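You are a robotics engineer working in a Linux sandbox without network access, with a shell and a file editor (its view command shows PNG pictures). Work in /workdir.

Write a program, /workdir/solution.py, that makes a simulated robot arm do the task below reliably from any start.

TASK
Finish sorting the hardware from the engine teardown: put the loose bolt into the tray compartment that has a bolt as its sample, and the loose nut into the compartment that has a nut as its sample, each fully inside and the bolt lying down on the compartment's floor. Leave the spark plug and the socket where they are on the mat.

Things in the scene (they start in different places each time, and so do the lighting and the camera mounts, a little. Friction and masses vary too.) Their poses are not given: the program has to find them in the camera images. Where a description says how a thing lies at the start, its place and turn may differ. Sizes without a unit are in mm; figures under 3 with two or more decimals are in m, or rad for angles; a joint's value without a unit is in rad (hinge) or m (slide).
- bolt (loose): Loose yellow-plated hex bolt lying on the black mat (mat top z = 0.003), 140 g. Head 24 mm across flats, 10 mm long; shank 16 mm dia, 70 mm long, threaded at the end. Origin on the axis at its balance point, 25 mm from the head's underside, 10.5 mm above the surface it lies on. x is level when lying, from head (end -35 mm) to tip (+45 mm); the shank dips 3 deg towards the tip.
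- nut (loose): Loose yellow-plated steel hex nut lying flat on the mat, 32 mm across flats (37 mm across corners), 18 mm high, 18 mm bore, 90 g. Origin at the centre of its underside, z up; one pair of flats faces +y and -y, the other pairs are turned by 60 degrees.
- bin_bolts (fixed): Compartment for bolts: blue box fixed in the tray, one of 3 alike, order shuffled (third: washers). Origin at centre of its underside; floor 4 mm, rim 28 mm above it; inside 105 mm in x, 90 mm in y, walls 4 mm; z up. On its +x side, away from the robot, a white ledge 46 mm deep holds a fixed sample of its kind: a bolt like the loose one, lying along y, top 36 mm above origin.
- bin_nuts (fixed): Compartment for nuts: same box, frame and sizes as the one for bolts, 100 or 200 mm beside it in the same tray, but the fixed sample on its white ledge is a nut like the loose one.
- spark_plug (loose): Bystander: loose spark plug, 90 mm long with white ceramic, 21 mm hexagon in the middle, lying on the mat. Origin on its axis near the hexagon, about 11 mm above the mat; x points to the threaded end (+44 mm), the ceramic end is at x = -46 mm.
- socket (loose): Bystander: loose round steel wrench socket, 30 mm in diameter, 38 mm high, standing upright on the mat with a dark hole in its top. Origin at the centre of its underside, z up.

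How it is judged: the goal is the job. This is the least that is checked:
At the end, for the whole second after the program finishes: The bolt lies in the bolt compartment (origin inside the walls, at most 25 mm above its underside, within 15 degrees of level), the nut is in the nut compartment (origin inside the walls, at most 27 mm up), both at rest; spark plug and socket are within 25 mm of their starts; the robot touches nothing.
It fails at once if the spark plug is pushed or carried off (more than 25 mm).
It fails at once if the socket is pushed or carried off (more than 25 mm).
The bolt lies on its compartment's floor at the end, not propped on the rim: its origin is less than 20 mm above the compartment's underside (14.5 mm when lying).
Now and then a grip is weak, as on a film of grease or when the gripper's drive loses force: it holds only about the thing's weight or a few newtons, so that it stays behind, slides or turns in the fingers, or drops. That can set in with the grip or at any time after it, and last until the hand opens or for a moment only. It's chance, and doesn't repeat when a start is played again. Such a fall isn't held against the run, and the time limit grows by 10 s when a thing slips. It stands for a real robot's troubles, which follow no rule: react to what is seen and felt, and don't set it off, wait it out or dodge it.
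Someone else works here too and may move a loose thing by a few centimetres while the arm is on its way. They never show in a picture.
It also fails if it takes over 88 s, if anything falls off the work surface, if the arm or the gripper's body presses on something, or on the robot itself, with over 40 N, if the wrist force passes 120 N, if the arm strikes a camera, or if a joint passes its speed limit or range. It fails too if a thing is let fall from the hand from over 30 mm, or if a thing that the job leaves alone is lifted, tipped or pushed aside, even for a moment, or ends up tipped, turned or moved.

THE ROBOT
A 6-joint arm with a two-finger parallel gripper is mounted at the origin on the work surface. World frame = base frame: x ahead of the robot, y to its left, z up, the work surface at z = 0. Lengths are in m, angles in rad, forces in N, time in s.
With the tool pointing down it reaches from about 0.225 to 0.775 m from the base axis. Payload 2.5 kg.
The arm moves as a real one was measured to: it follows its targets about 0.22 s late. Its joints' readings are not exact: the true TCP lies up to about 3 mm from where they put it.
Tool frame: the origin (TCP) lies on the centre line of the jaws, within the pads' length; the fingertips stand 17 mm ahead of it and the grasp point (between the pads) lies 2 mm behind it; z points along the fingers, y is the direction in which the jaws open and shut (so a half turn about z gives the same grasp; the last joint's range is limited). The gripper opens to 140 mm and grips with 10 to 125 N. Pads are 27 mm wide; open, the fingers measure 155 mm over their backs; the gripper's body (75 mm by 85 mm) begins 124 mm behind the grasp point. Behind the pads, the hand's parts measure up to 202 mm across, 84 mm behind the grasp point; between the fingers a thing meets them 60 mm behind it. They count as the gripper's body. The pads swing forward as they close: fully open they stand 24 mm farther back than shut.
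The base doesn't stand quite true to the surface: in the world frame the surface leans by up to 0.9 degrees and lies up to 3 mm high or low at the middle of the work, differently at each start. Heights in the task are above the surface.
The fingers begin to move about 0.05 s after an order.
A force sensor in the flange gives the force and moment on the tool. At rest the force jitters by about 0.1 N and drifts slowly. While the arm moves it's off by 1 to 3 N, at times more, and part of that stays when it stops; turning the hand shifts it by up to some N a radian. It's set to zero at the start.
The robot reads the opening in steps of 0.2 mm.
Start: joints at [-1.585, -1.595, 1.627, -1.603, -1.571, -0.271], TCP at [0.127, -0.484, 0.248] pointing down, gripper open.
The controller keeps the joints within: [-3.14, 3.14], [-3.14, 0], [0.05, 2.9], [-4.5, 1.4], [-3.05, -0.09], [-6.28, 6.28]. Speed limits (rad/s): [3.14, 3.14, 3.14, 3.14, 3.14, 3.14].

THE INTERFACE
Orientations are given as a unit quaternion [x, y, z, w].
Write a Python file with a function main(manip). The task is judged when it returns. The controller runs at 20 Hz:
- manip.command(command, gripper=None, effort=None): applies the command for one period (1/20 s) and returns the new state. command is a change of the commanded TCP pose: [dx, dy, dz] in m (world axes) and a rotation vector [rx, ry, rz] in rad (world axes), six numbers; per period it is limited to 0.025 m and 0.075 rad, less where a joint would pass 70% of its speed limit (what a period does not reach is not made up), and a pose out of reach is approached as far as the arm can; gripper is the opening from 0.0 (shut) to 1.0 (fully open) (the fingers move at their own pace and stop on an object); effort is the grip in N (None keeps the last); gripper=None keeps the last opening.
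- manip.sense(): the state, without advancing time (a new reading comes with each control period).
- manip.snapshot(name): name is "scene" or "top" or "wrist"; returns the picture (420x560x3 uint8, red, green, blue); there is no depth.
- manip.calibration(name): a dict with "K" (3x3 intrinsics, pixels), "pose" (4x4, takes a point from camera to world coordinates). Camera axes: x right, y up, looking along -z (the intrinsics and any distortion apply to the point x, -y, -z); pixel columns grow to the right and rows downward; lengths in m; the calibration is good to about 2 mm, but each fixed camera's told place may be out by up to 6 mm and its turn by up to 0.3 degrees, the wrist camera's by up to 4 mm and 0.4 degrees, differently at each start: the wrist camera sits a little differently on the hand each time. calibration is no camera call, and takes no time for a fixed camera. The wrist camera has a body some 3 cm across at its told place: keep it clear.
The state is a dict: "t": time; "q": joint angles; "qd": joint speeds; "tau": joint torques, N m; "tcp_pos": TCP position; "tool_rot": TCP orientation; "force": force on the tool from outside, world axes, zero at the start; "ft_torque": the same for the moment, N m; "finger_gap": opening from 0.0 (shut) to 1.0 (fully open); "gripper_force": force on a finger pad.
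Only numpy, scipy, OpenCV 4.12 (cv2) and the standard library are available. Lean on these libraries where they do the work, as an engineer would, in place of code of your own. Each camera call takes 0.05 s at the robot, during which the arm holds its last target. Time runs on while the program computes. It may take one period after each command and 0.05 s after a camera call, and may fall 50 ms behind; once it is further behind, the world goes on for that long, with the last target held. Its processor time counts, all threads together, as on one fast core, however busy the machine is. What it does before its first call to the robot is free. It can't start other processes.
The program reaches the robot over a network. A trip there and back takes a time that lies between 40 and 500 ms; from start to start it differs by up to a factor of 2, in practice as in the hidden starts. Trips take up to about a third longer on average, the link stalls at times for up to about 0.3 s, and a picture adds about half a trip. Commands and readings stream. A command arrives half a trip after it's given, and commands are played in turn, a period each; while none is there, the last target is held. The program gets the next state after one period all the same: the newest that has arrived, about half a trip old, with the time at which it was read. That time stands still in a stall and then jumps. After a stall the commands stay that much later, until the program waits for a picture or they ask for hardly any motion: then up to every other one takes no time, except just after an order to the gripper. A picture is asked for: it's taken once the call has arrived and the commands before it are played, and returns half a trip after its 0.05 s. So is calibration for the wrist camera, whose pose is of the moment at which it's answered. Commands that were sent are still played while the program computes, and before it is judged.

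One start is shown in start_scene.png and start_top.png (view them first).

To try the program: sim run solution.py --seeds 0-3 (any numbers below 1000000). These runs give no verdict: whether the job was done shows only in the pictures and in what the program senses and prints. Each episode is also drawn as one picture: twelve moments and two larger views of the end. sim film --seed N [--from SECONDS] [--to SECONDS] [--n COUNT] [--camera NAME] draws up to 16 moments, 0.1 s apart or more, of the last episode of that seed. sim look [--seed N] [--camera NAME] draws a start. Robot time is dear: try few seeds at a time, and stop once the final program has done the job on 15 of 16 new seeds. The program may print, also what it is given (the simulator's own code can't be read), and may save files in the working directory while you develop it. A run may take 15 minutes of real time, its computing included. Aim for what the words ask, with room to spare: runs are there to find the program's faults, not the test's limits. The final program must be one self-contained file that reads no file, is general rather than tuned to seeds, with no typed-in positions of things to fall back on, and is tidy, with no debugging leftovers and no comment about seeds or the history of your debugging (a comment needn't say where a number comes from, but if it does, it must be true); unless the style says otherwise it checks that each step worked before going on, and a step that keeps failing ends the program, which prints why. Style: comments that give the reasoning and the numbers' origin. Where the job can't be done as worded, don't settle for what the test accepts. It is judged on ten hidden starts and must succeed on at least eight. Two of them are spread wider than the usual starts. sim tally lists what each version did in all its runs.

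View /workdir/start_scene.png

View /workdir/start_top.png

```bash
cd /workdir; ls -la; sim --help; sim run --help; sim look --help; sim film --help; nproc; python3 -V
```

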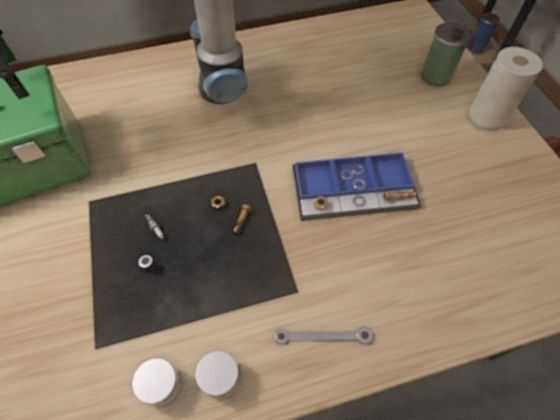

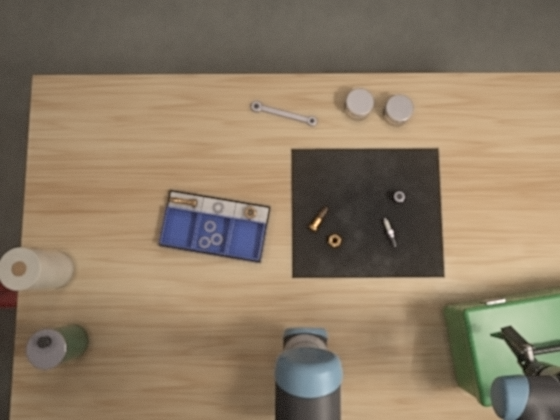

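```text
total 576
drwxr-xr-x  3 agent agent   4096 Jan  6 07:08 .
drwxr-xr-x 23 root  root    4096 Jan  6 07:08 ..
drwxr-xr-x  2 agent agent   4096 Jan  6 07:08 pics
-rw-r--r--  1 agent agent 301518 Jan  1  1970 start_scene.png
-rw-r--r--  1 agent agent 270907 Jan  1  1970 start_top.png
usage: sim [-h] {run,look,film,tally} ...

positional arguments:
  {run,look,film,tally}

options:
  -h, --help            show this help message and exit
usage: sim run [-h] [--seeds SEEDS] [--film] program

positional arguments:
  program

options:
  -h, --help     show this help message and exit
  --seeds SEEDS
  --film
usage: sim look [-h] [--seed SEED] [--camera CAMERA]

options:
  -h, --help       show this help message and exit
  --seed SEED
  --camera CAMERA
usage: sim film [-h] [--seed SEED] [--from START] [--to STOP] [--n N]
                [--camera CAMERA]

options:
  -h, --help       show this help message and exit
  --seed SEED
  --from START
  --to STOP
  --n N
  --camera CAMERA
4
Python 3.13.15
```

```bash
cd /workdir; mkdir -p d; cat > probe.py <<'E'
import numpy as np, cv2, pickle, time
def main(m):
    np.set_printoptions(precision=4,suppress=True)
    s=m.sense(); print(s)
    out={}
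    for n in ('top','scene','wrist'):
        c=m.calibration(n); im=m.snapshot(n); print(n,c, m.sense()['t']); out[n]=(im,c)
    out['s']=s
    pickle.dump(out,open('d/probe_%d.pkl'%int(time.time()*1000),'wb'))
E
sim run probe.py --seeds 0-11 | head -150; ls pics d
```

```text
seed 0: ran (2.33 s)
  peaks (forces smoothed over 0.04 s; joint_speed as a share of its limit): {'wrist_N': 0.03, 'joint_speed': 0.0}
  printed:
    {'t': 0.0, 'q': array([-1.5853, -1.5945,  1.6272, -1.6035, -1.5708, -0.2713]), 'qd': array([ 0.0004, -0.0001, -0.0001, -0.0007, -0.0001, -0.0001]), 'tau': array([ -0.1138, -22.1906, -23.7267,  -2.661 ,  -0.0013,   0.0032]), 'tcp_pos': array([ 0.127 , -0.4836,  0.2482]), 'tool_rot': array([ 0.7918, -0.6107, -0.    ,  0.    ]), 'force': array([0., 0., 0.]), 'ft_torque': array([-0.    , -0.0006,  0.0003]), 'gripper_force': 0.0, 'finger_gap': 0.9997499999999999}
    top {'K': array([[484.6994,   0.    , 286.2386],
           [  0.    , 484.6994, 210.7393],
           [  0.    ,   0.    ,   1.    ]]), 'pose': array([[-0.0073,  0.9895, -0.1444,  0.3368],
           [-0.9999, -0.0083, -0.0061,  0.0365],
           [-0.0072,  0.1443,  0.9895,  1.4475],
           [ 0.    ,  0.    ,  0.    ,  1.    ]])} 0.2167
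    scene {'K': array([[400.1209,   0.    , 280.1911],
           [  0.    , 400.1209, 214.6433],
           [  0.    ,   0.    ,   1.    ]]), 'pose': array([[ 0.2722, -0.83  ,  0.4868,  1.0054],
           [ 0.9622,  0.2285, -0.1484, -0.0857],
           [ 0.012 ,  0.5088,  0.8608,  0.8859],
           [ 0.    ,  0.    ,  0.    ,  1.    ]])} 0.5167
    wrist {'K': array([[321.9754,   0.    , 281.5114],
           [  0.    , 321.9754, 206.6441],
           [  0.    ,   0.    ,   1.    ]]), 'pose': array([[-0.9671,  0.2475,  0.0584,  0.1698],
           [-0.2543, -0.9416, -0.2207, -0.5516],
           [ 0.0004, -0.2283,  0.9736,  0.4557],
           [ 0.    ,  0.    ,  0.    ,  1.    ]])} 0.9583
seed 1: ran (2.9 s)
  peaks (forces smoothed over 0.04 s; joint_speed as a share of its limit): {'wrist_N': 0.02, 'joint_speed': 0.0}
  printed:
    {'t': 0.0, 'q': array([-1.5853, -1.5945,  1.6272, -1.6035, -1.5708, -0.2713]), 'qd': array([-0.0005, -0.0001, -0.0004, -0.0002,  0.0004,  0.0005]), 'tau': array([  0.3123, -22.6026, -23.6965,  -2.6416,   0.0304,   0.0075]), 'tcp_pos': array([ 0.127 , -0.4836,  0.2482]), 'tool_rot': array([ 0.7918, -0.6107, -0.    ,  0.    ]), 'force': array([0., 0., 0.]), 'ft_torque': array([0.0065, 0.0044, 0.0025]), 'gripper_force': 0.0, 'finger_gap': 0.9997499999999999}
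    top {'K': array([[484.6994,   0.    , 286.2386],
           [  0.    , 484.6994, 210.7393],
           [  0.    ,   0.    ,   1.    ]]), 'pose': array([[-0.02  ,  0.9901, -0.1392,  0.3371],
           [-0.9998, -0.0203, -0.0007,  0.0603],
           [-0.0036,  0.1392,  0.9903,  1.4683],
           [ 0.    ,  0.    ,  0.    ,  1.    ]])} 0.3083
    scene {'K': array([[400.1209,   0.    , 280.1911],
           [  0.    , 400.1209, 214.6433],
           [  0.    ,   0.    ,   1.    ]]), 'pose': array([[ 0.3245, -0.7969,  0.5096,  1.0184],
           [ 0.9459,  0.2724, -0.1763, -0.099 ],
           [ 0.0016,  0.5392,  0.8422,  0.8402],
           [ 0.    ,  0.    ,  0.    ,  1.    ]])} 0.7583
    wrist {'K': array([[321.9754,   0.    , 281.5114],
           [  0.    , 321.9754, 206.6441],
           [  0.    ,   0.    ,   1.    ]]), 'pose': array([[-0.9671,  0.2475,  0.0584,  0.1698],
           [-0.2543, -0.9416, -0.2207, -0.5516],
           [ 0.0004, -0.2283,  0.9736,  0.4557],
           [ 0.    ,  0.    ,  0.    ,  1.    ]])} 1.475
seed 2: ran (2.84 s)
  peaks (forces smoothed over 0.04 s; joint_speed as a share of its limit): {'wrist_N': 0.03, 'joint_speed': 0.0}
  printed:
    {'t': 0.0, 'q': array([-1.5853, -1.5945,  1.6272, -1.6035, -1.5708, -0.2713]), 'qd': array([-0.0007, -0.0001,  0.0005, -0.0003,  0.0005, -0.0007]), 'tau': array([ -0.2125, -22.1167, -23.7332,  -2.6653,  -0.0059,  -0.0058]), 'tcp_pos': array([ 0.127 , -0.4836,  0.2482]), 'tool_rot': array([ 0.7918, -0.6107, -0.    ,  0.    ]), 'force': array([0., 0., 0.]), 'ft_torque': array([-0.0001,  0.001 ,  0.0007]), 'gripper_force': 0.0, 'finger_gap': 0.9997499999999999}
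    top {'K': array([[484.6994,   0.    , 286.2386],
           [  0.    , 484.6994, 210.7393],
           [  0.    ,   0.    ,   1.    ]]), 'pose': array([[ 0.0144,  0.9884, -0.1513,  0.3265],
           [-0.9998,  0.0161,  0.0096,  0.0608],
           [ 0.0119,  0.1512,  0.9884,  1.4702],
           [ 0.    ,  0.    ,  0.    ,  1.    ]])} 0.3
    scene {'K': array([[400.1209,   0.    , 280.1911],
           [  0.    , 400.1209, 214.6433],
           [  0.    ,   0.    ,   1.    ]]), 'pose': array([[ 0.2563, -0.8317,  0.4925,  1.0222],
           [ 0.9666,  0.22  , -0.1314, -0.0812],
           [ 0.0009,  0.5098,  0.8603,  0.8696],
           [ 0.    ,  0.    ,  0.    ,  1.    ]])} 0.725
    wrist {'K': array([[321.9754,   0.    , 281.5114],
           [  0.    , 321.9754, 206.6441],
           [  0.    ,   0.    ,   1.    ]]), 'pose': array([[-0.9671,  0.2475,  0.0584,  0.1698],
           [-0.2543, -0.9416, -0.2207, -0.5516],
           [ 0.0004, -0.2283,  0.9736,  0.4557],
           [ 0.    ,  0.    ,  0.    ,  1.    ]])} 1.4167
seed 3: ran (2.78 s)
  peaks (forces smoothed over 0.04 s; joint_speed as a share of its limit): {'wrist_N': 0.03, 'joint_speed': 0.0}
  printed:
    {'t': 0.0, 'q': array([-1.5853, -1.5945,  1.6272, -1.6035, -1.5708, -0.2713]), 'qd': array([-0.0003,  0.0003,  0.    ,  0.001 , -0.0002, -0.0005]), 'tau': array([ -0.4021, -22.3796, -23.7175,  -2.6448,  -0.0259,  -0.0012]), 'tcp_pos': array([ 0.127 , -0.4836,  0.2482]), 'tool_rot': array([ 0.7918, -0.6107, -0.    ,  0.    ]), 'force': array([0., 0., 0.]), 'ft_torque': array([-0.0052,  0.0008,  0.0039]), 'gripper_force': 0.0, 'finger_gap': 0.9997499999999999}
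    top {'K': array([[484.6994,   0.    , 286.2386],
           [  0.    , 484.6994, 210.7393],
           [  0.    ,   0.    ,   1.    ]]), 'pose': array([[ 0.0234,  0.9901, -0.1385,  0.3215],
           [-0.9997,  0.0219, -0.0118,  0.0529],
           [-0.0087,  0.1387,  0.9903,  1.4668],
           [ 0.    ,  0.    ,  0.    ,  1.    ]])} 0.2833
    scene {'K': array([[400.1209,   0.    , 280.1911],
           [  0.    , 400.1209, 214.6433],
           [  0.    ,   0.    ,   1.    ]]), 'pose': array([[ 0.2757, -0.8329,  0.4799,  1.0107],
           [ 0.9612,  0.2368, -0.1411, -0.0914],
           [ 0.0039,  0.5002,  0.8659,  0.8758],
           [ 0.    ,  0.    ,  0.    ,  1.    ]])} 0.7167
    wrist {'K': array([[321.9754,   0.    , 281.5114],
           [  0.    , 321.9754, 206.6441],
           [  0.    ,   0.    ,   1.    ]]), 'pose': array([[-0.9671,  0.2475,  0.0584,  0.1698],
           [-0.2543, -0.9416, -0.2207, -0.5516],
           [ 0.0004, -0.2283,  0.9736,  0.4557],
           [ 0.    ,  0.    ,  0.    ,  1.    ]])} 1.35
seed 4: ran (2.95 s)
  peaks (forces smoothed over 0.04 s; joint_speed as a share of its limit): {'wrist_N': 0.03, 'joint_speed': 0.0}
  printed:
    {'t': 0.0, 'q': array([-1.5853, -1.5945,  1.6272, -1.6035, -1.5708, -0.2713]), 'qd': array([ 0.0002,  0.0003, -0.0001, -0.0008, -0.    ,  0.0001]), 'tau': array([  0.2568, -22.6923, -23.6987,  -2.6367,   0.0083,  -0.0044]), 'tcp_pos': array([ 0.127 , -0.4836,  0.2482]), 'tool_rot': array([ 0.7918, -0.6107, -0.    ,  0.    ]), 'force': array([0., 0., 0.]), 'ft_torque': array([ 0.0009, -0.0017,  0.008 ]), 'gripper_force': 0.0, 'finger_gap': 0.9997499999999999}
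    top {'K': array([[484.6994,   0.    , 286.2386],
           [  0.    , 484.6994, 210.7393],
           [  0.    ,   0.    ,   1.    ]]), 'pose': array([[ 0.0118,  0.9894, -0.1444,  0.3329],
           [-0.9999,  0.0105, -0.0098,  0.0499],
           [-0.0082,  0.1445,  0.9895,  1.4741],
           [ 0.    ,  0.    ,  0.    ,  1.    ]])} 0.325
    scene {'K': array([[400.1209,   0.    , 280.1911],
           [  0.    , 400.1209, 214.6433],
           [  0.    ,   0.    ,   1.    ]]), 'pose': array([[ 0.2741, -0.8067,  0.5236,  1.029 ],
           [ 0.9616,  0.2359, -0.14  , -0.0602],
           [-0.0105,  0.5419,  0.8404,  0.8702],
           [ 0.    ,  0.    ,  0.    ,  1.    ]])} 0.7583
    wrist {'K': array([[321.9754,   0.    , 281.5114],
           [  0.    , 321.9754, 206.6441],
           [  0.    ,   0.    ,   1.    ]]), 'pose': array([[-0.9671,  0.2475,  0.0584,  0.1698],
           [-0.2543, -0.9416, -0.2207, -0.5516],
           [ 0.0004, -0.2283,  0.9736,  0.4557],
           [ 0.    ,  0.    ,  0.    ,  1.    ]])} 1.5167
seed 5: ran (2.84 s)
  peaks (forces smoothed over 0.04 s; joint_speed as a share of its limit): {'wrist_N': 0.03, 'joint_speed': 0.0}
  printed:
    {'t': 0.0, 'q': array([-1.5853, -1.5945,  1.6272, -1.6035, -1.5708, -0.2713]), 'qd': array([ 0.0002,  0.0008, -0.0004, -0.0005, -0.    , -0.0003]), 'tau': array([ -0.1876, -22.0341, -23.7477,  -2.6629,  -0.0098,   0.0037]), 'tcp_pos': array([ 0.127 , -0.4836,  0.2482]), 'tool_rot': array([ 0.7918, -0.6107, -0.    ,  0.    ]), 'force': array([0., 0., 0.]), 'ft_torque': array([-0.0077, -0.0027, -0.0007]), 'gripper_force': 0.0, 'finger_gap': 0.9997499999999999}
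    top {'K': array([[484.6994,   0.    , 286.2386],
           [  0.    , 484.6994, 210.7393],
           [  0.    ,   0.    ,   1.    ]]), 'pose': array([[-0.0161,  0.9899, -0.1409,  0.3293],
           [-0.9999, -0.0159,  0.0026,  0.0522],
           [ 0.0003,  0.1409,  0.99  ,  1.4562],
           [ 0.    ,  0.    ,  0.    ,  1.    ]])} 0.3
    scene {'K': array([[400.1209,   0.    , 280.1911],
           [  0.    , 400.1209, 214.6433],
           [  0.    ,   0.    ,   1.    ]]), 'pose': array([[ 0.2797, -0.8281,  0.4858,  1.0118],
           [ 0.9599,  0.2297, -0.161 , -0.1017],
           [ 0.0218,  0.5114,  0.8591,  0.8674],
           [ 0.    ,  0.    ,  0.    ,  1.    ]])} 0.7333
    wrist {'K': array([[321.9754,   0.    , 281.5114],
           [  0.    , 321.9754, 206.6441],
           [  0.    ,   0.    ,   1.    ]]), 'pose': array([[-0.9671,  0.2475,  0.0584,  0.1698],
           [-0.2543, -0.9416, -0.2207, -0.5516],
           [ 0.0004, -0.2283,  0.9736,  0.4557],
           [ 0.    ,  0.    ,  0.    ,  1.    ]])} 1.4167
seed 6: ran (2.68 s)
  peaks (forces smoothed over 0.04 s; joint_speed as a share of its limit): {'wrist_N': 0.03, 'joint_speed': 0.0}
  printed:
    {'t': 0.0, 'q': array([-1.5853, -1.5945,  1.6272, -1.6035, -1.5708, -0.2713]), 'qd': array([-0.0005,  0.0005, -0.0004,  0.0004, -0.0005,  0.0001]), 'tau': array([  0.2126, -22.468 , -23.711 ,  -2.6391,   0.0268,   0.0036]), 'tcp_pos': array([ 0.127 , -0.4836,  0.2482]), 'tool_rot': array([ 0.7918, -0.6107, -0.    ,  0.    ]), 'force': array([0., 0., 0.]), 'ft_torque': array([ 0.001 , -0.0052,  0.0036]), 'gripper_force': 0.0, 'finger_gap': 0.9997499999999999}
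    top {'K': array([[484.6994,   0.    , 286.2386],
           [  0.    , 484.6994, 210.7393],
           [  0.    ,   0.    ,   1.    ]]), 'pose': array([[ 0.0127,  0.9925, -0.1213,  0.3717],
           [-0.9999,  0.0127, -0.0006,  0.0412],
           [ 0.0009,  0.1213,  0.9926,  1.4636],
           [ 0.    ,  0.    ,  0.    ,  1.    ]])} 0.2417
    scene {'K': array([[400.1209,   0.    , 280.1911],
           [  0.    , 400.1209, 214.6433],
           [  0.    ,   0.    ,   1.    ]]), 'pose': array([[ 0.3046, -0.8126,  0.4969,  1.0162],
           [ 0.9525,  0.2591, -0.1601, -0.0864],
           [ 0.0013,  0.522 ,  0.8529,  0.874 ],
           [ 0.    ,  0.    ,  0.    ,  1.    ]])} 0.5833
    wrist {'K': array([[321.9754,   0.    , 281.5114],
           [  0.    , 321.9754, 206.6441],
d:
probe_1799219318863.pkl
probe_1799219318895.pkl
probe_1799219319125.pkl
probe_1799219319746.pkl
probe_1799219325029.pkl
probe_1799219325531.pkl
probe_1799219326329.pkl
probe_1799219326366.pkl
probe_1799219330908.pkl

pics:
```

```bash
cd /workdir; sleep 5; ls d pics; cat > mont.py <<'E'
import pickle,glob,cv2,numpy as np
fs=sorted(glob.glob('d/probe*.pkl'))
for n in ('top','scene'):
    ims=[pickle.load(open(f,'rb'))[n][0][...,::-1] for f in fs][:9]
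    cv2.imwrite(f'd/m_{n}.png',np.vstack([np.hstack(ims[i:i+3]) for i in (0,3,6)]))
cv2.imwrite('d/w.png',pickle.load(open(fs[0],'rb'))['wrist'][0][...,::-1])
E
python3 mont.py; sim tally
```

View /workdir/d/m_top.png

View /workdir/d/m_scene.png

View /workdir/d/w.png

```text
d:
probe_1799219318863.pkl
probe_1799219318895.pkl
probe_1799219319125.pkl
probe_1799219319746.pkl
probe_1799219325029.pkl
probe_1799219325531.pkl
probe_1799219326329.pkl
probe_1799219326366.pkl
probe_1799219330908.pkl
probe_1799219332486.pkl
probe_1799219332778.pkl
probe_1799219333365.pkl

pics:
version 1, probe.py: 12 runs, on seeds 0-11; peak wrist force 0 N, highest fall 0 mm, largest shift of a thing to be left alone 0 mm
The program as it stands hasn't run.
```

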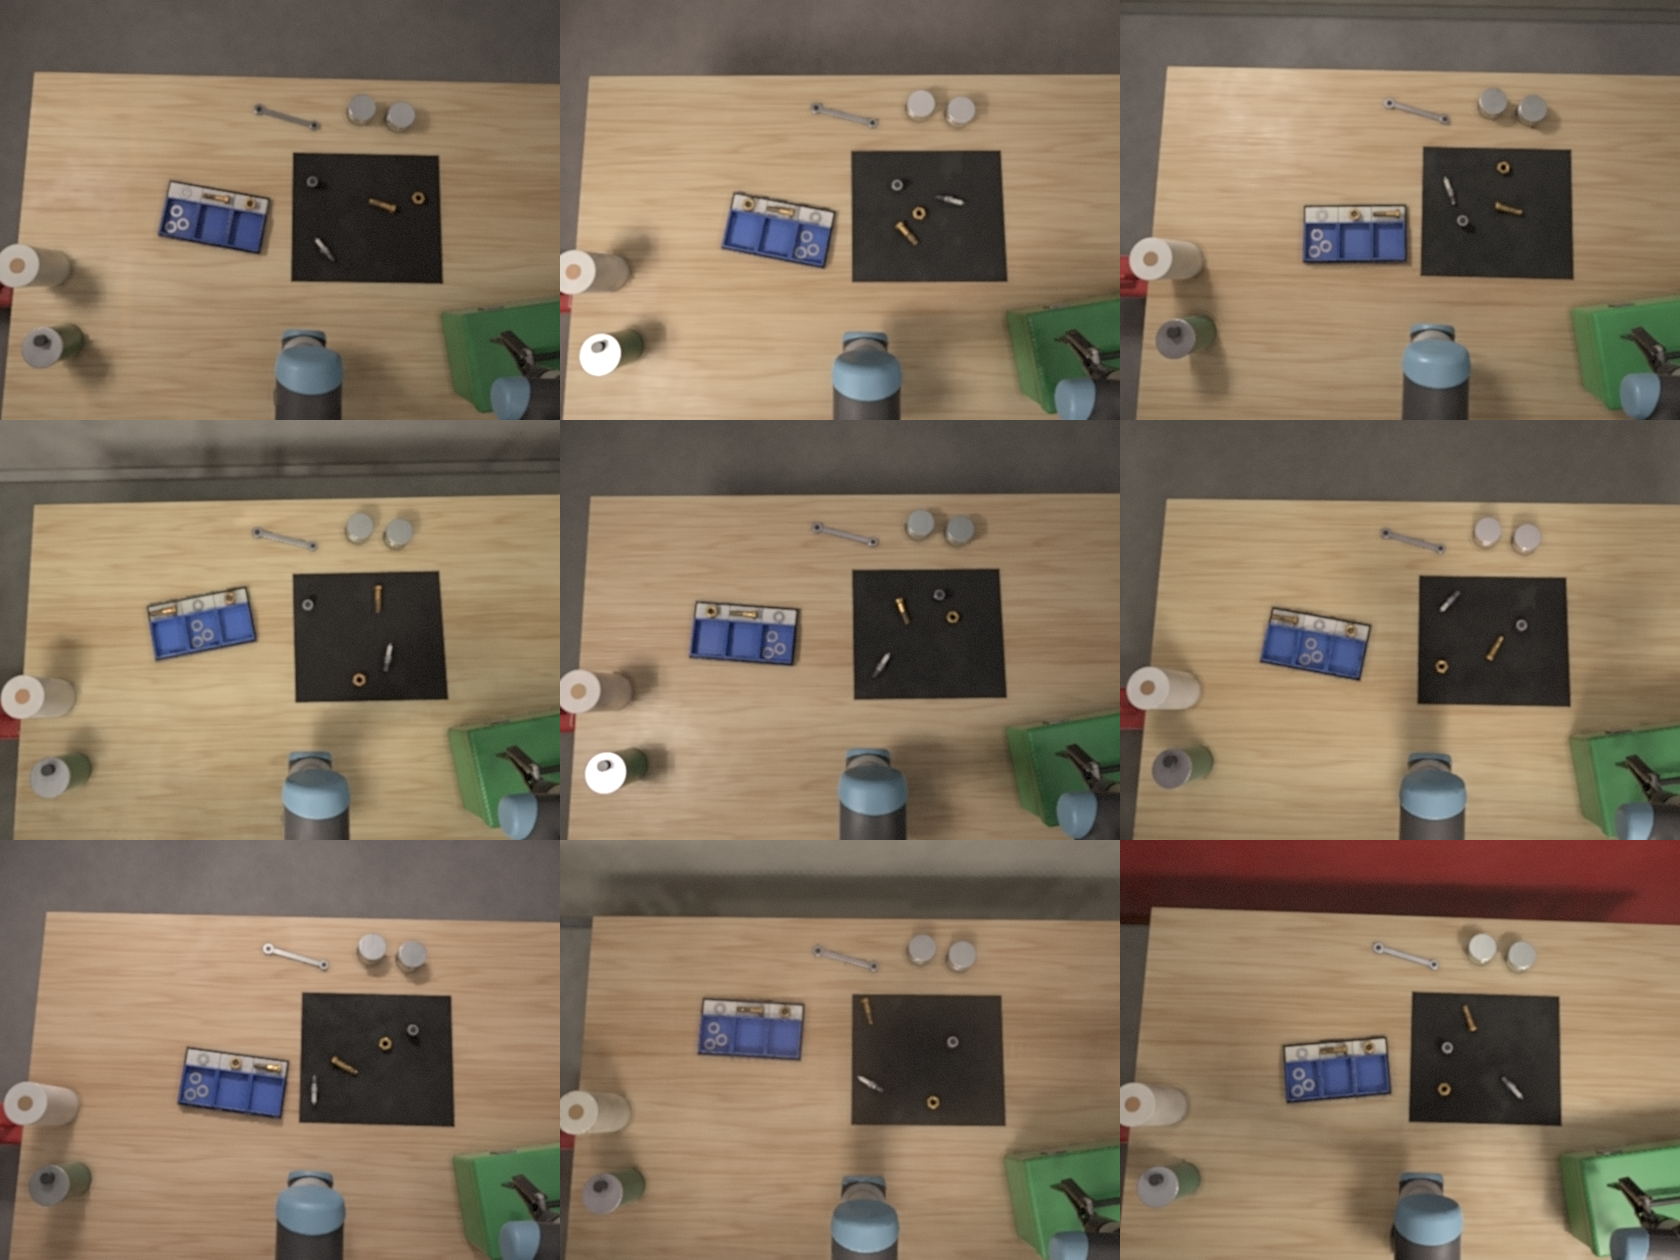

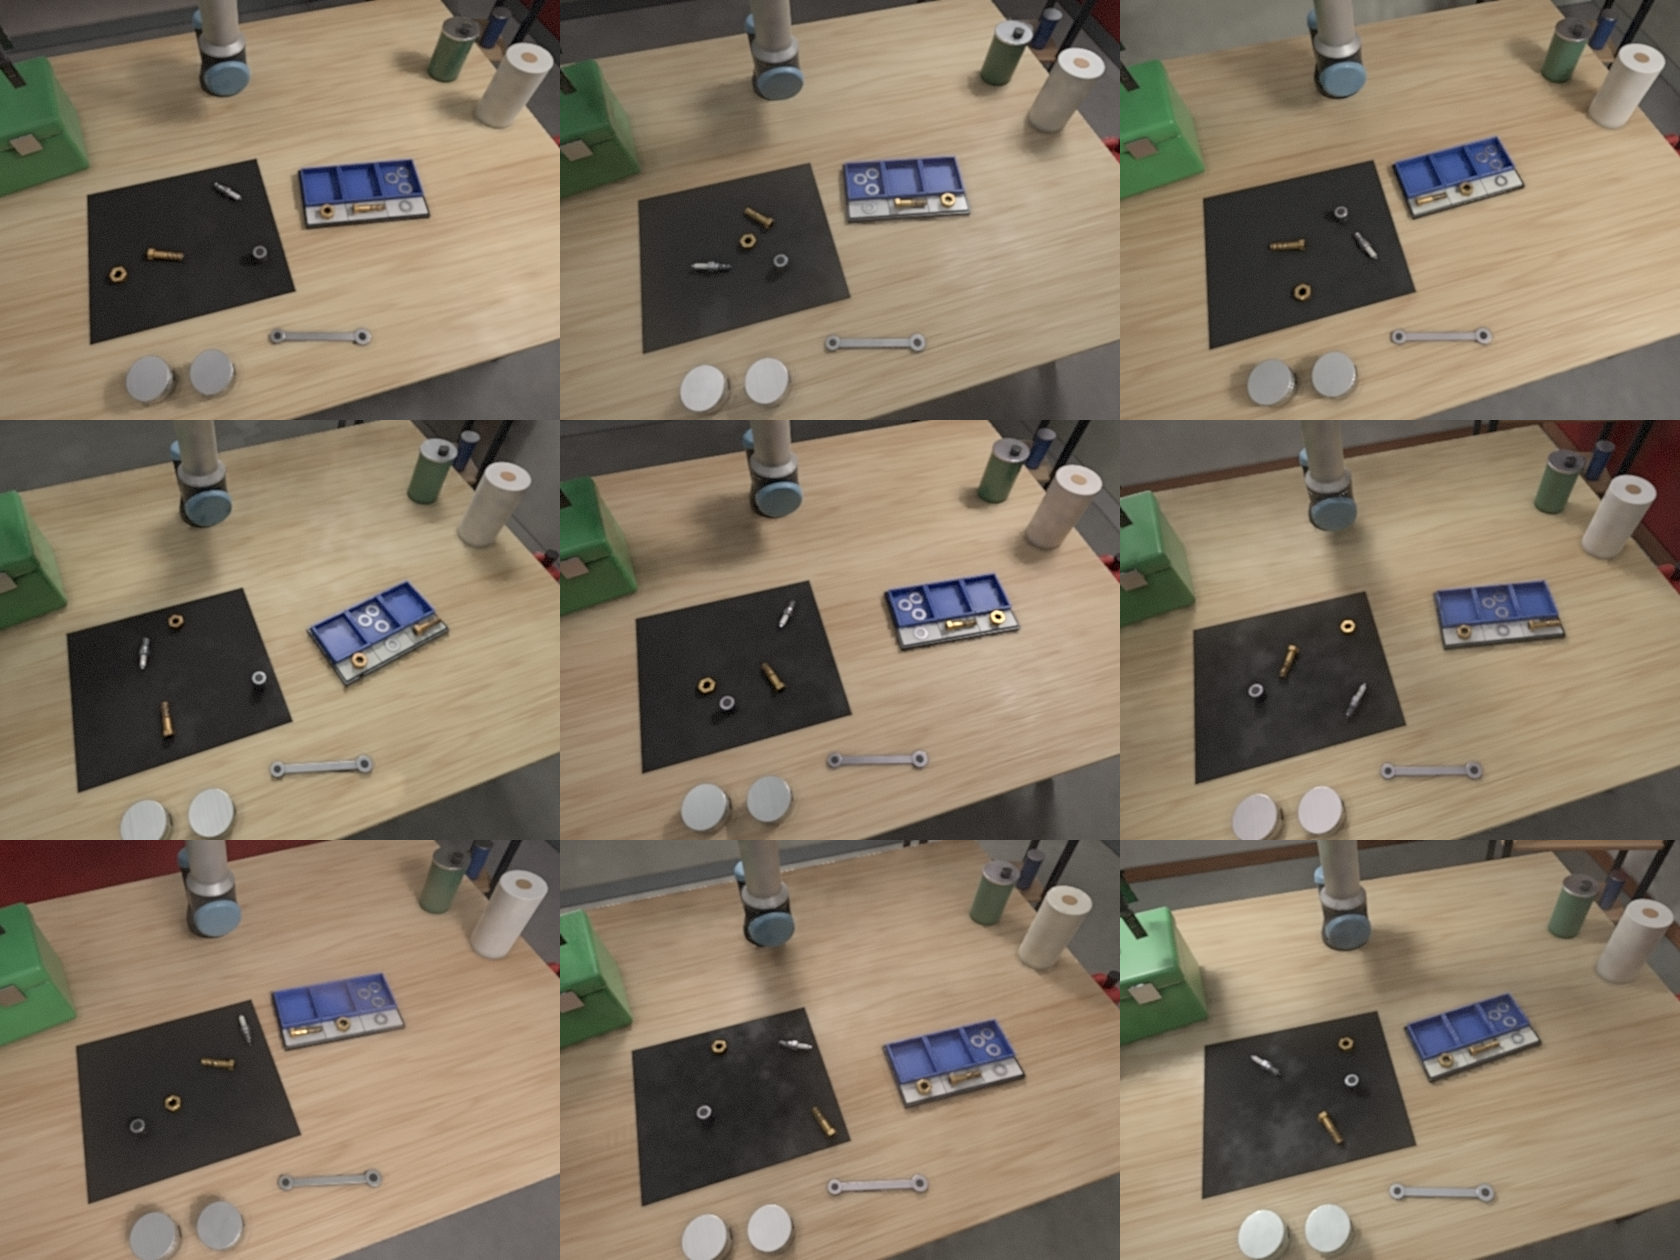

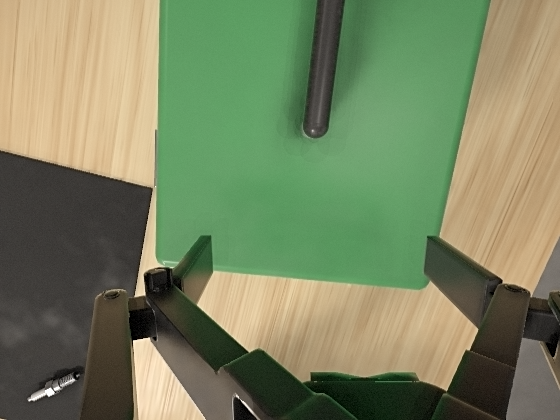

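```bash
cd /workdir; cat > explore.py <<'E'
import numpy as np, cv2, pickle, time
from scipy.spatial.transform import Rotation as Ro
def toplane(c,uv,z):
    K,T=c['K'],c['pose']; uv=np.atleast_2d(uv).astype(float)
    d=np.c_[(uv[:,0]-K[0,2])/K[0,0],-(uv[:,1]-K[1,2])/K[1,1],-np.ones(len(uv))]@T[:3,:3].T
    return T[:3,3]+d*((z-T[2,3])/d[:,2:])
def main(m):
    np.set_printoptions(precision=4,suppress=True,linewidth=150)
    s=m.sense(); out=[]; log=[]
    P=s['tcp_pos'].copy(); Y=[np.arctan2(*Ro.from_quat(s['tool_rot']).as_matrix()[1::-1,0])]
    def cmd(d,**k):
        s=m.command(d,**k); log.append((P.copy(),s)); return s
    def go(p,y,v=0.3,**k):
        p=np.array(p); d=p-P; dy=y-Y[0]
        n=int(max(np.linalg.norm(d)/v*1.5,abs(dy)/1.2*1.5,0.4)*20)+1
        u=np.linspace(0,1,n+1); u=np.diff(3*u*u-2*u**3)
        for w in u:
            P[:]+=d*w; cmd([*(d*w),0,0,dy*w],**k)
        Y[0]=y
    def wait(n,**k):
        for _ in range(n): s=cmd([0]*6,**k)
        return s
    def snap(tag,n='wrist'):
        im=m.snapshot(n); c=m.calibration(n); s=m.sense(); out.append((tag,im,c,s)); print(tag,s['t'],s['tcp_pos']-P,s['force'],s['finger_gap']); return im,c
    im,c=snap('top','top'); snap('scene','scene'); snap('start')
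    hsv=cv2.cvtColor(im,cv2.COLOR_RGB2HSV)
    blue=((hsv[...,0]>105)&(hsv[...,0]<130)&(hsv[...,1]>110)).astype(np.uint8)
    n,l,st,ce=cv2.connectedComponentsWithStats(blue); tray=toplane(c,ce[1+np.argmax(st[1:,4])],0.02)[0]
    dark=cv2.morphologyEx((hsv[...,2]<85).astype(np.uint8),cv2.MORPH_OPEN,np.ones((5,5)))
    n,l,st,ce=cv2.connectedComponentsWithStats(dark); k=min(range(1,n),key=lambda i:np.hypot(*(ce[i]-(365,212)))+1000*(st[i,4]<5000))
    mat=np.zeros_like(dark); cv2.fillConvexPoly(mat,cv2.convexHull(cv2.findNonZero((l==k).astype(np.uint8))),1); mat=cv2.erode(mat,np.ones((5,5)))
    mc=toplane(c,ce[k],0)[0]
    yel=(mat>0)&(hsv[...,1]>100)&(hsv[...,2]>80)
    n,l,st,ce=cv2.connectedComponentsWithStats(cv2.dilate(yel.astype(np.uint8),np.ones((3,3))))
    ob=[toplane(c,ce[1+i],0.012)[0] for i in np.argsort(-st[1:,4])[:2]]
    print('tray',tray,'mat',mc,ob)
    go(P+[0,0,0.04],Y[0])
    go([mc[0]-0.05,mc[1],0.25],0); wait(10); snap('mat_hi')
    for i,o in enumerate(ob):
        go([o[0],o[1],0.09],0,gripper=0.4); wait(12); snap('ob%d'%i)
        go([o[0],o[1],0.09],1.2,gripper=0.4); wait(12); snap('ob%d_r'%i)
    go([tray[0],tray[1],0.16],0,gripper=1.0); wait(14); snap('tray_hi')
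    go([tray[0],tray[1],0.09],0,gripper=0.4); wait(14); snap('tray_lo')
    snap('scene2','scene');snap('top2','top')
    go([tray[0]-0.0,tray[1],0.12],0,gripper=0.0); wait(14); snap('shut')
    go([0.30,0.0,0.12],0,gripper=0.3); go([0.30,0.0,0.032],0); s=wait(16); f0=s['force']; snap('low')
    for i in range(500):
        P[2]-=0.0002; s=cmd([0,0,-0.0002,0,0,0])
        if s['force'][2]-f0[2]>4: break
    s=wait(20); snap('touch')
    for p,s in log[-45:]: print(round(s['t'],2),round(p[2]*1e3,2),round(s['tcp_pos'][2]*1e3,2),s['force']-f0,round(s['finger_gap']*140,1),s['gripper_force'])
    go(P+[0,0,0.05],0)
    pickle.dump((out,log),open('d/ex_%d.pkl'%int(time.time()*1000),'wb'))
E
sim run explore.py --seeds 1-2; ls pics d
```

```text
seed 1: ran (36.55 s)
  peaks (forces smoothed over 0.04 s; joint_speed as a share of its limit): {'wrist_N': 109.05, 'joint_speed': 0.42}
  printed:
    top 0.3083 [0. 0. 0.] [ 0.0324  0.1912 -0.083 ] 0.9997499999999999
    scene 0.7583 [0. 0. 0.] [-0.3158  0.1523 -0.03  ] 0.9997499999999999
    start 1.4667 [-0. -0.  0.] [0.0939 0.1596 0.0801] 0.9997499999999999
    tray [0.5515 0.3168 0.02  ] mat [ 0.5193 -0.1906  0.    ] [array([ 0.6468, -0.2205,  0.012 ]), array([ 0.3923, -0.1544,  0.012 ])]
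    mat_hi 5.4333 [-0. -0. -0.] [2.2507 7.4062 0.5505] 0.9997499999999999
    ob0 8.0333 [-0. -0. -0.] [1.7551 7.4879 0.5095] 0.3996785714285714
    ob0_r 10.9167 [-0. -0. -0.] [-3.5626 11.5144  0.1572] 0.3996785714285714
    ob1 13.7833 [-0. -0. -0.] [2.5126 7.7467 0.2808] 0.3996785714285714
    ob1_r 16.6667 [-0.  0. -0.] [-4.0517 11.3589 -0.0039] 0.3996785714285714
    tray_hi 20.6333 [-0.  0.  0.] [ 2.0509  7.0096 -0.3527] 0.9997499999999999
    tray_lo 22.5 [-0. -0. -0.] [2.0499 7.8559 0.4021] 0.3996785714285714
    scene2 22.9667 [-0. -0. -0.] [2.0223 7.8544 0.2692] 0.3996785714285714
    top2 23.425 [-0. -0. -0.] [2.0825 7.8878 0.528 ] 0.3996785714285714
    shut 25.3167 [ 0. -0.  0.] [ 2.5714  7.9567 -0.3226] 0.0
    low 29.3417 [-0.  0. -0.] [ 2.2263  7.6942 -0.2481] 0.30003571428571424
    touch 34.525 [ 0.0003 -0.0003  0.0017] [-39.4454  23.6028 100.3032] 0.30114285714285716
    31.6 23.0 25.0 [-0.6664  0.0851  0.0076] 42.0 0.0
    31.65 22.8 24.79 [-0.6616  0.3897  0.2839] 42.0 0.0
    31.7 22.6 24.6 [-0.7621  0.173   0.1619] 42.0 0.0
    31.75 22.4 24.39 [-0.5315  0.1554 -0.1196] 42.0 0.0
    31.79 22.2 24.23 [-0.6497  0.2537  0.1135] 42.0 0.0
    31.84 22.0 24.03 [-0.676   0.239   0.2299] 42.0 0.0
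    31.9 21.8 23.8 [-0.7076  0.2281 -0.2683] 42.0 0.0
    31.94 21.6 23.63 [-0.6217  0.5945 -0.2544] 42.0 0.0
    32.0 21.4 23.4 [-0.432   0.4906  0.0521] 42.0 0.0
    32.05 21.2 23.2 [-0.4548  0.5025  0.012 ] 42.0 0.0
    32.1 21.0 22.99 [-0.5767  0.4014 -0.404 ] 42.0 0.0
    32.13 20.8 22.86 [-0.5016  0.3048 -0.036 ] 42.0 0.0
    32.17 20.6 22.7 [-0.5433  0.4383 -0.2124] 42.0 0.0
    32.25 20.4 22.39 [-0.6446  0.2313  0.045 ] 42.0 0.0
    32.3 20.2 22.2 [-0.6017  0.1535  0.0571] 42.0 0.0
    32.33 20.0 22.07 [-0.3358  0.3352  0.0719] 42.0 0.0
    32.4 19.8 21.8 [-0.4922  0.3687 -0.0029] 42.0 0.0
    32.45 19.6 21.6 [-0.6002  0.525   0.1328] 42.0 0.0
    32.48 19.4 21.46 [-0.6385  0.5417  0.1475] 42.0 0.0
    32.55 19.2 21.19 [-0.826   0.3644  0.2615] 42.0 0.0
    32.59 19.0 21.03 [-0.8809  0.2996 -0.2163] 42.0 0.0
    32.65 18.8 20.8 [-0.5208  0.2161  0.0925] 42.0 0.0
    32.7 18.6 20.6 [-0.7579  0.3243  0.4817] 42.0 0.0
    32.74 18.4 20.43 [-0.6796  0.1361  0.7327] 42.0 0.23747070362352574
    32.8 18.2 20.29 [-4.842   2.3379 12.2155] 42.0 5.9052466275170445
    32.85 18.2 20.23 [-8.3918  3.6461 21.0254] 42.0 10.317176913376898
    32.89 18.2 20.18 [-11.2655   5.049   28.641 ] 42.0 14.042038300540298
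    32.95 18.2 20.12 [-15.8915   6.7915  39.4076] 42.0 19.3456447776407
    33.0 18.2 20.08 [-19.6626   8.114   48.6322] 42.0 23.963203243911266
    33.04 18.2 20.04 [-22.8719   9.2659  56.1109] 42.0 27.85476130899042
    33.09 18.2 20.0 [-26.9099  10.7454  65.6792] 42.0 32.56971510127187
    33.14 18.2 19.96 [-31.0251  12.3294  75.0871] 42.0 37.27480113215279
    33.2 18.2 19.93 [-34.6403  13.6207  84.3433] 42.0 41.72125982120633
    33.24 18.2 19.94 [-36.9797  14.5151  89.2343] 42.2 44.189170128665864
    33.28 18.2 19.92 [-38.2065  15.1507  92.5187] 42.2 45.92269514221698
    33.35 18.2 19.91 [-39.8871  15.6947  95.7741] 42.2 47.565228561870754
    33.4 18.2 19.9 [-40.7332  15.8673  97.5293] 42.2 48.30018578097224
    33.45 18.2 19.9 [-40.634   16.0443  98.3053] 42.2 48.7727619940415
    33.5 18.2 19.89 [-41.0975  16.1715  99.1499] 42.2 49.07746760174632
    33.54 18.2 19.89 [-41.4314  16.5241  99.4866] 42.2 49.2428675852716
    33.58 18.2 19.89 [-41.5018  16.0851  99.6528] 42.2 49.34170715510845
    33.64 18.2 19.89 [-41.7413  16.1906  99.9574] 42.2 49.47171579580754
    33.69 18.2 19.89 [-41.6605  16.3014  99.6832] 42.2 49.522317945957184
    33.75 18.2 19.89 [-41.8362  16.3868  99.7173] 42.2 49.563065310940146
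    33.79 18.2 19.89 [-41.5577  16.3366  99.9494] 42.2 49.57368279341608
seed 2: ran (37.22 s)
  peaks (forces smoothed over 0.04 s; joint_speed as a share of its limit): {'wrist_N': 108.63, 'joint_speed': 0.36}; upsets: ['bolt was moved 19 mm at 6.2 s']
  printed:
    top 0.3 [-0. -0.  0.] [ 0.1167 -0.149   0.0289] 0.9997499999999999
    scene 0.725 [ 0.  0. -0.] [-0.1747 -0.1315 -0.1704] 0.9997499999999999
    start 1.4 [0. 0. 0.] [0.0201 0.1706 0.0613] 0.9997499999999999
    tray [0.4956 0.2229 0.02  ] mat [ 0.5319 -0.1984  0.    ] [array([ 0.5724, -0.2518,  0.012 ]), array([ 0.597 , -0.3561,  0.012 ])]
    mat_hi 5.3583 [-0. -0. -0.] [-0.2414  2.1971  0.013 ] 0.9997499999999999
    ob0 7.6583 [-0.  0. -0.] [-1.0385  2.8943  0.5896] 0.3996785714285714
    ob0_r 10.5417 [-0. -0.  0.] [-3.305   2.8211 -0.085 ] 0.3996785714285714
    ob1 13.4 [-0. -0. -0.] [-0.8282  2.4413  0.4703] 0.3996785714285714
    ob1_r 16.2667 [-0. -0. -0.] [-3.2254  3.5419  0.3228] 0.3996785714285714
    tray_hi 20.6667 [0. 0. 0.] [-0.5779  2.0286 -0.7604] 0.9997499999999999
    tray_lo 22.5417 [ 0.  0. -0.] [-0.2839  1.6744  0.31  ] 0.3996785714285714
    scene2 22.9667 [ 0.  0. -0.] [-0.1787  1.8881  0.3201] 0.3996785714285714
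    top2 23.4 [ 0.  0. -0.] [-0.1549  2.1953  0.2531] 0.3996785714285714
    shut 25.2833 [-0.  0. -0.] [-0.4615  2.0164  0.031 ] 0.0
    low 28.8417 [-0.  0. -0.] [-0.0494  2.4451  0.4672] 0.30003571428571424
    touch 35.2 [ 0.0005 -0.0001  0.0017] [-41.5477  14.6465 100.2274] 0.30114285714285716
    32.23 18.4 20.4 [-0.4431  0.2412  0.2405] 42.0 0.0
    32.27 18.2 20.2 [-0.2946  0.4847  0.0257] 42.0 0.0
    32.32 18.0 20.03 [-0.2381  0.477  -0.1072] 42.0 0.0
    32.38 17.8 19.8 [-0.2563  0.4745  0.0931] 42.0 0.0
    32.43 17.6 19.56 [-0.9307  0.1926  0.0744] 42.0 0.0
    32.48 17.4 19.4 [-0.6965  0.1952  0.3948] 42.0 0.0
    32.48 17.2 19.4 [-0.6965  0.1952  0.3948] 42.0 0.0
    32.58 17.0 18.97 [-0.9792 -0.196   0.2959] 42.0 0.0
    32.63 16.8 18.76 [-0.8515 -0.318   0.5289] 42.0 0.0
    32.68 16.6 18.56 [-0.7373 -0.1022  0.3237] 42.0 0.0
    32.73 16.4 18.37 [-0.7921 -0.037   0.2975] 42.0 0.0
    32.77 16.2 18.25 [-0.6814  0.0973  0.3286] 42.0 0.0
    32.83 16.0 18.03 [-0.7154 -0.0271  0.4644] 42.0 0.0
    32.88 15.8 17.85 [-0.7903  0.1525  0.1599] 42.0 0.0
    32.92 15.6 17.7 [-0.419  -0.024   0.5057] 42.0 0.0
    32.98 15.4 17.47 [-0.5688  0.1176  0.6437] 42.0 0.0
    33.03 15.2 17.28 [-0.5899  0.2036  0.5171] 42.0 0.0
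    33.08 15.0 17.09 [-0.5588 -0.1401  0.6087] 42.0 0.0
    33.13 14.8 16.89 [-0.71   -0.0465  0.307 ] 42.0 0.0
    33.18 14.6 16.7 [-0.7988  0.2003  0.5156] 42.0 0.0
    33.23 14.4 16.52 [-0.8293 -0.1807  0.0898] 42.0 0.0
    33.28 14.2 16.3 [-0.8076  0.0649  0.2228] 42.0 0.0
    33.33 14.0 16.1 [-0.7102  0.0353  0.4975] 42.0 0.0
    33.38 13.8 15.9 [-1.6704  0.2737  3.4309] 42.0 1.676845636102371
    33.43 13.6 15.82 [-5.8319  1.6842 14.4636] 42.0 7.0975366575112275
    33.48 13.6 15.76 [-9.5136  2.7366 23.1931] 42.0 11.447417276194756
    33.53 13.6 15.71 [-13.1767   3.9328  31.9201] 42.0 15.757207246497273
    33.57 13.6 15.67 [-15.7323   4.6552  37.3963] 42.0 18.631302095018327
    33.63 13.6 15.6 [-20.3577   6.0601  49.4045] 42.0 24.388348013162613
    33.68 13.6 15.54 [-23.7597   6.7859  57.8339] 42.0 28.721968699246645
    33.73 13.6 15.49 [-27.0492   8.0259  66.5629] 42.0 33.07017154991627
    33.77 13.6 15.44 [-29.9886   8.9154  74.2852] 42.0 36.7021743580699
    33.83 13.6 15.38 [-33.9055  10.0831  83.3538] 42.0 41.40774121508002
    33.88 13.6 15.36 [-36.6699  10.8049  89.0005] 42.0 44.26547236740589
    33.93 13.6 15.33 [-37.9185  11.128   92.8259] 42.2 46.21743695810437
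    33.98 13.6 15.32 [-38.9203  11.6077  95.4156] 42.2 47.51883191987872
    34.03 13.6 15.31 [-39.7086  11.9429  97.1326] 42.2 48.37288314476609
    34.08 13.6 15.3 [-40.3734  12.133   98.3444] 42.2 48.94157834351063
    34.12 13.6 15.3 [-40.6411  12.0712  99.0645] 42.2 49.247093545272946
    34.18 13.6 15.29 [-41.0312  12.1343  99.3606] 42.2 49.53015100210905
    34.23 13.6 15.3 [-40.9419  12.0927  99.5396] 42.2 49.678966607898474
    34.28 13.6 15.29 [-41.203   12.4132 100.2376] 42.2 49.77599171921611
    34.33 13.6 15.29 [-41.0473  12.213   99.9889] 42.2 49.83839398249984
    34.38 13.6 15.29 [-41.1501  12.0754 100.3904] 42.2 49.87438461743295
    34.44 13.6 15.29 [-41.297   12.3483 100.0506] 42.2 49.904702408239245
seed 1 drawn, picture: /workdir/pics/film_14_1.png
seed 2 drawn, picture: /workdir/pics/film_14_2.png
2 run
d:
ex_1799219437121.pkl
ex_1799219438580.pkl
m_scene.png
m_top.png
probe_1799219318863.pkl
probe_1799219318895.pkl
probe_1799219319125.pkl
probe_1799219319746.pkl
probe_1799219325029.pkl
probe_1799219325531.pkl
probe_1799219326329.pkl
probe_1799219326366.pkl
probe_1799219330908.pkl
probe_1799219332486.pkl
probe_1799219332778.pkl
probe_1799219333365.pkl
w.png

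pics:
film_14_1.png
film_14_2.png
```

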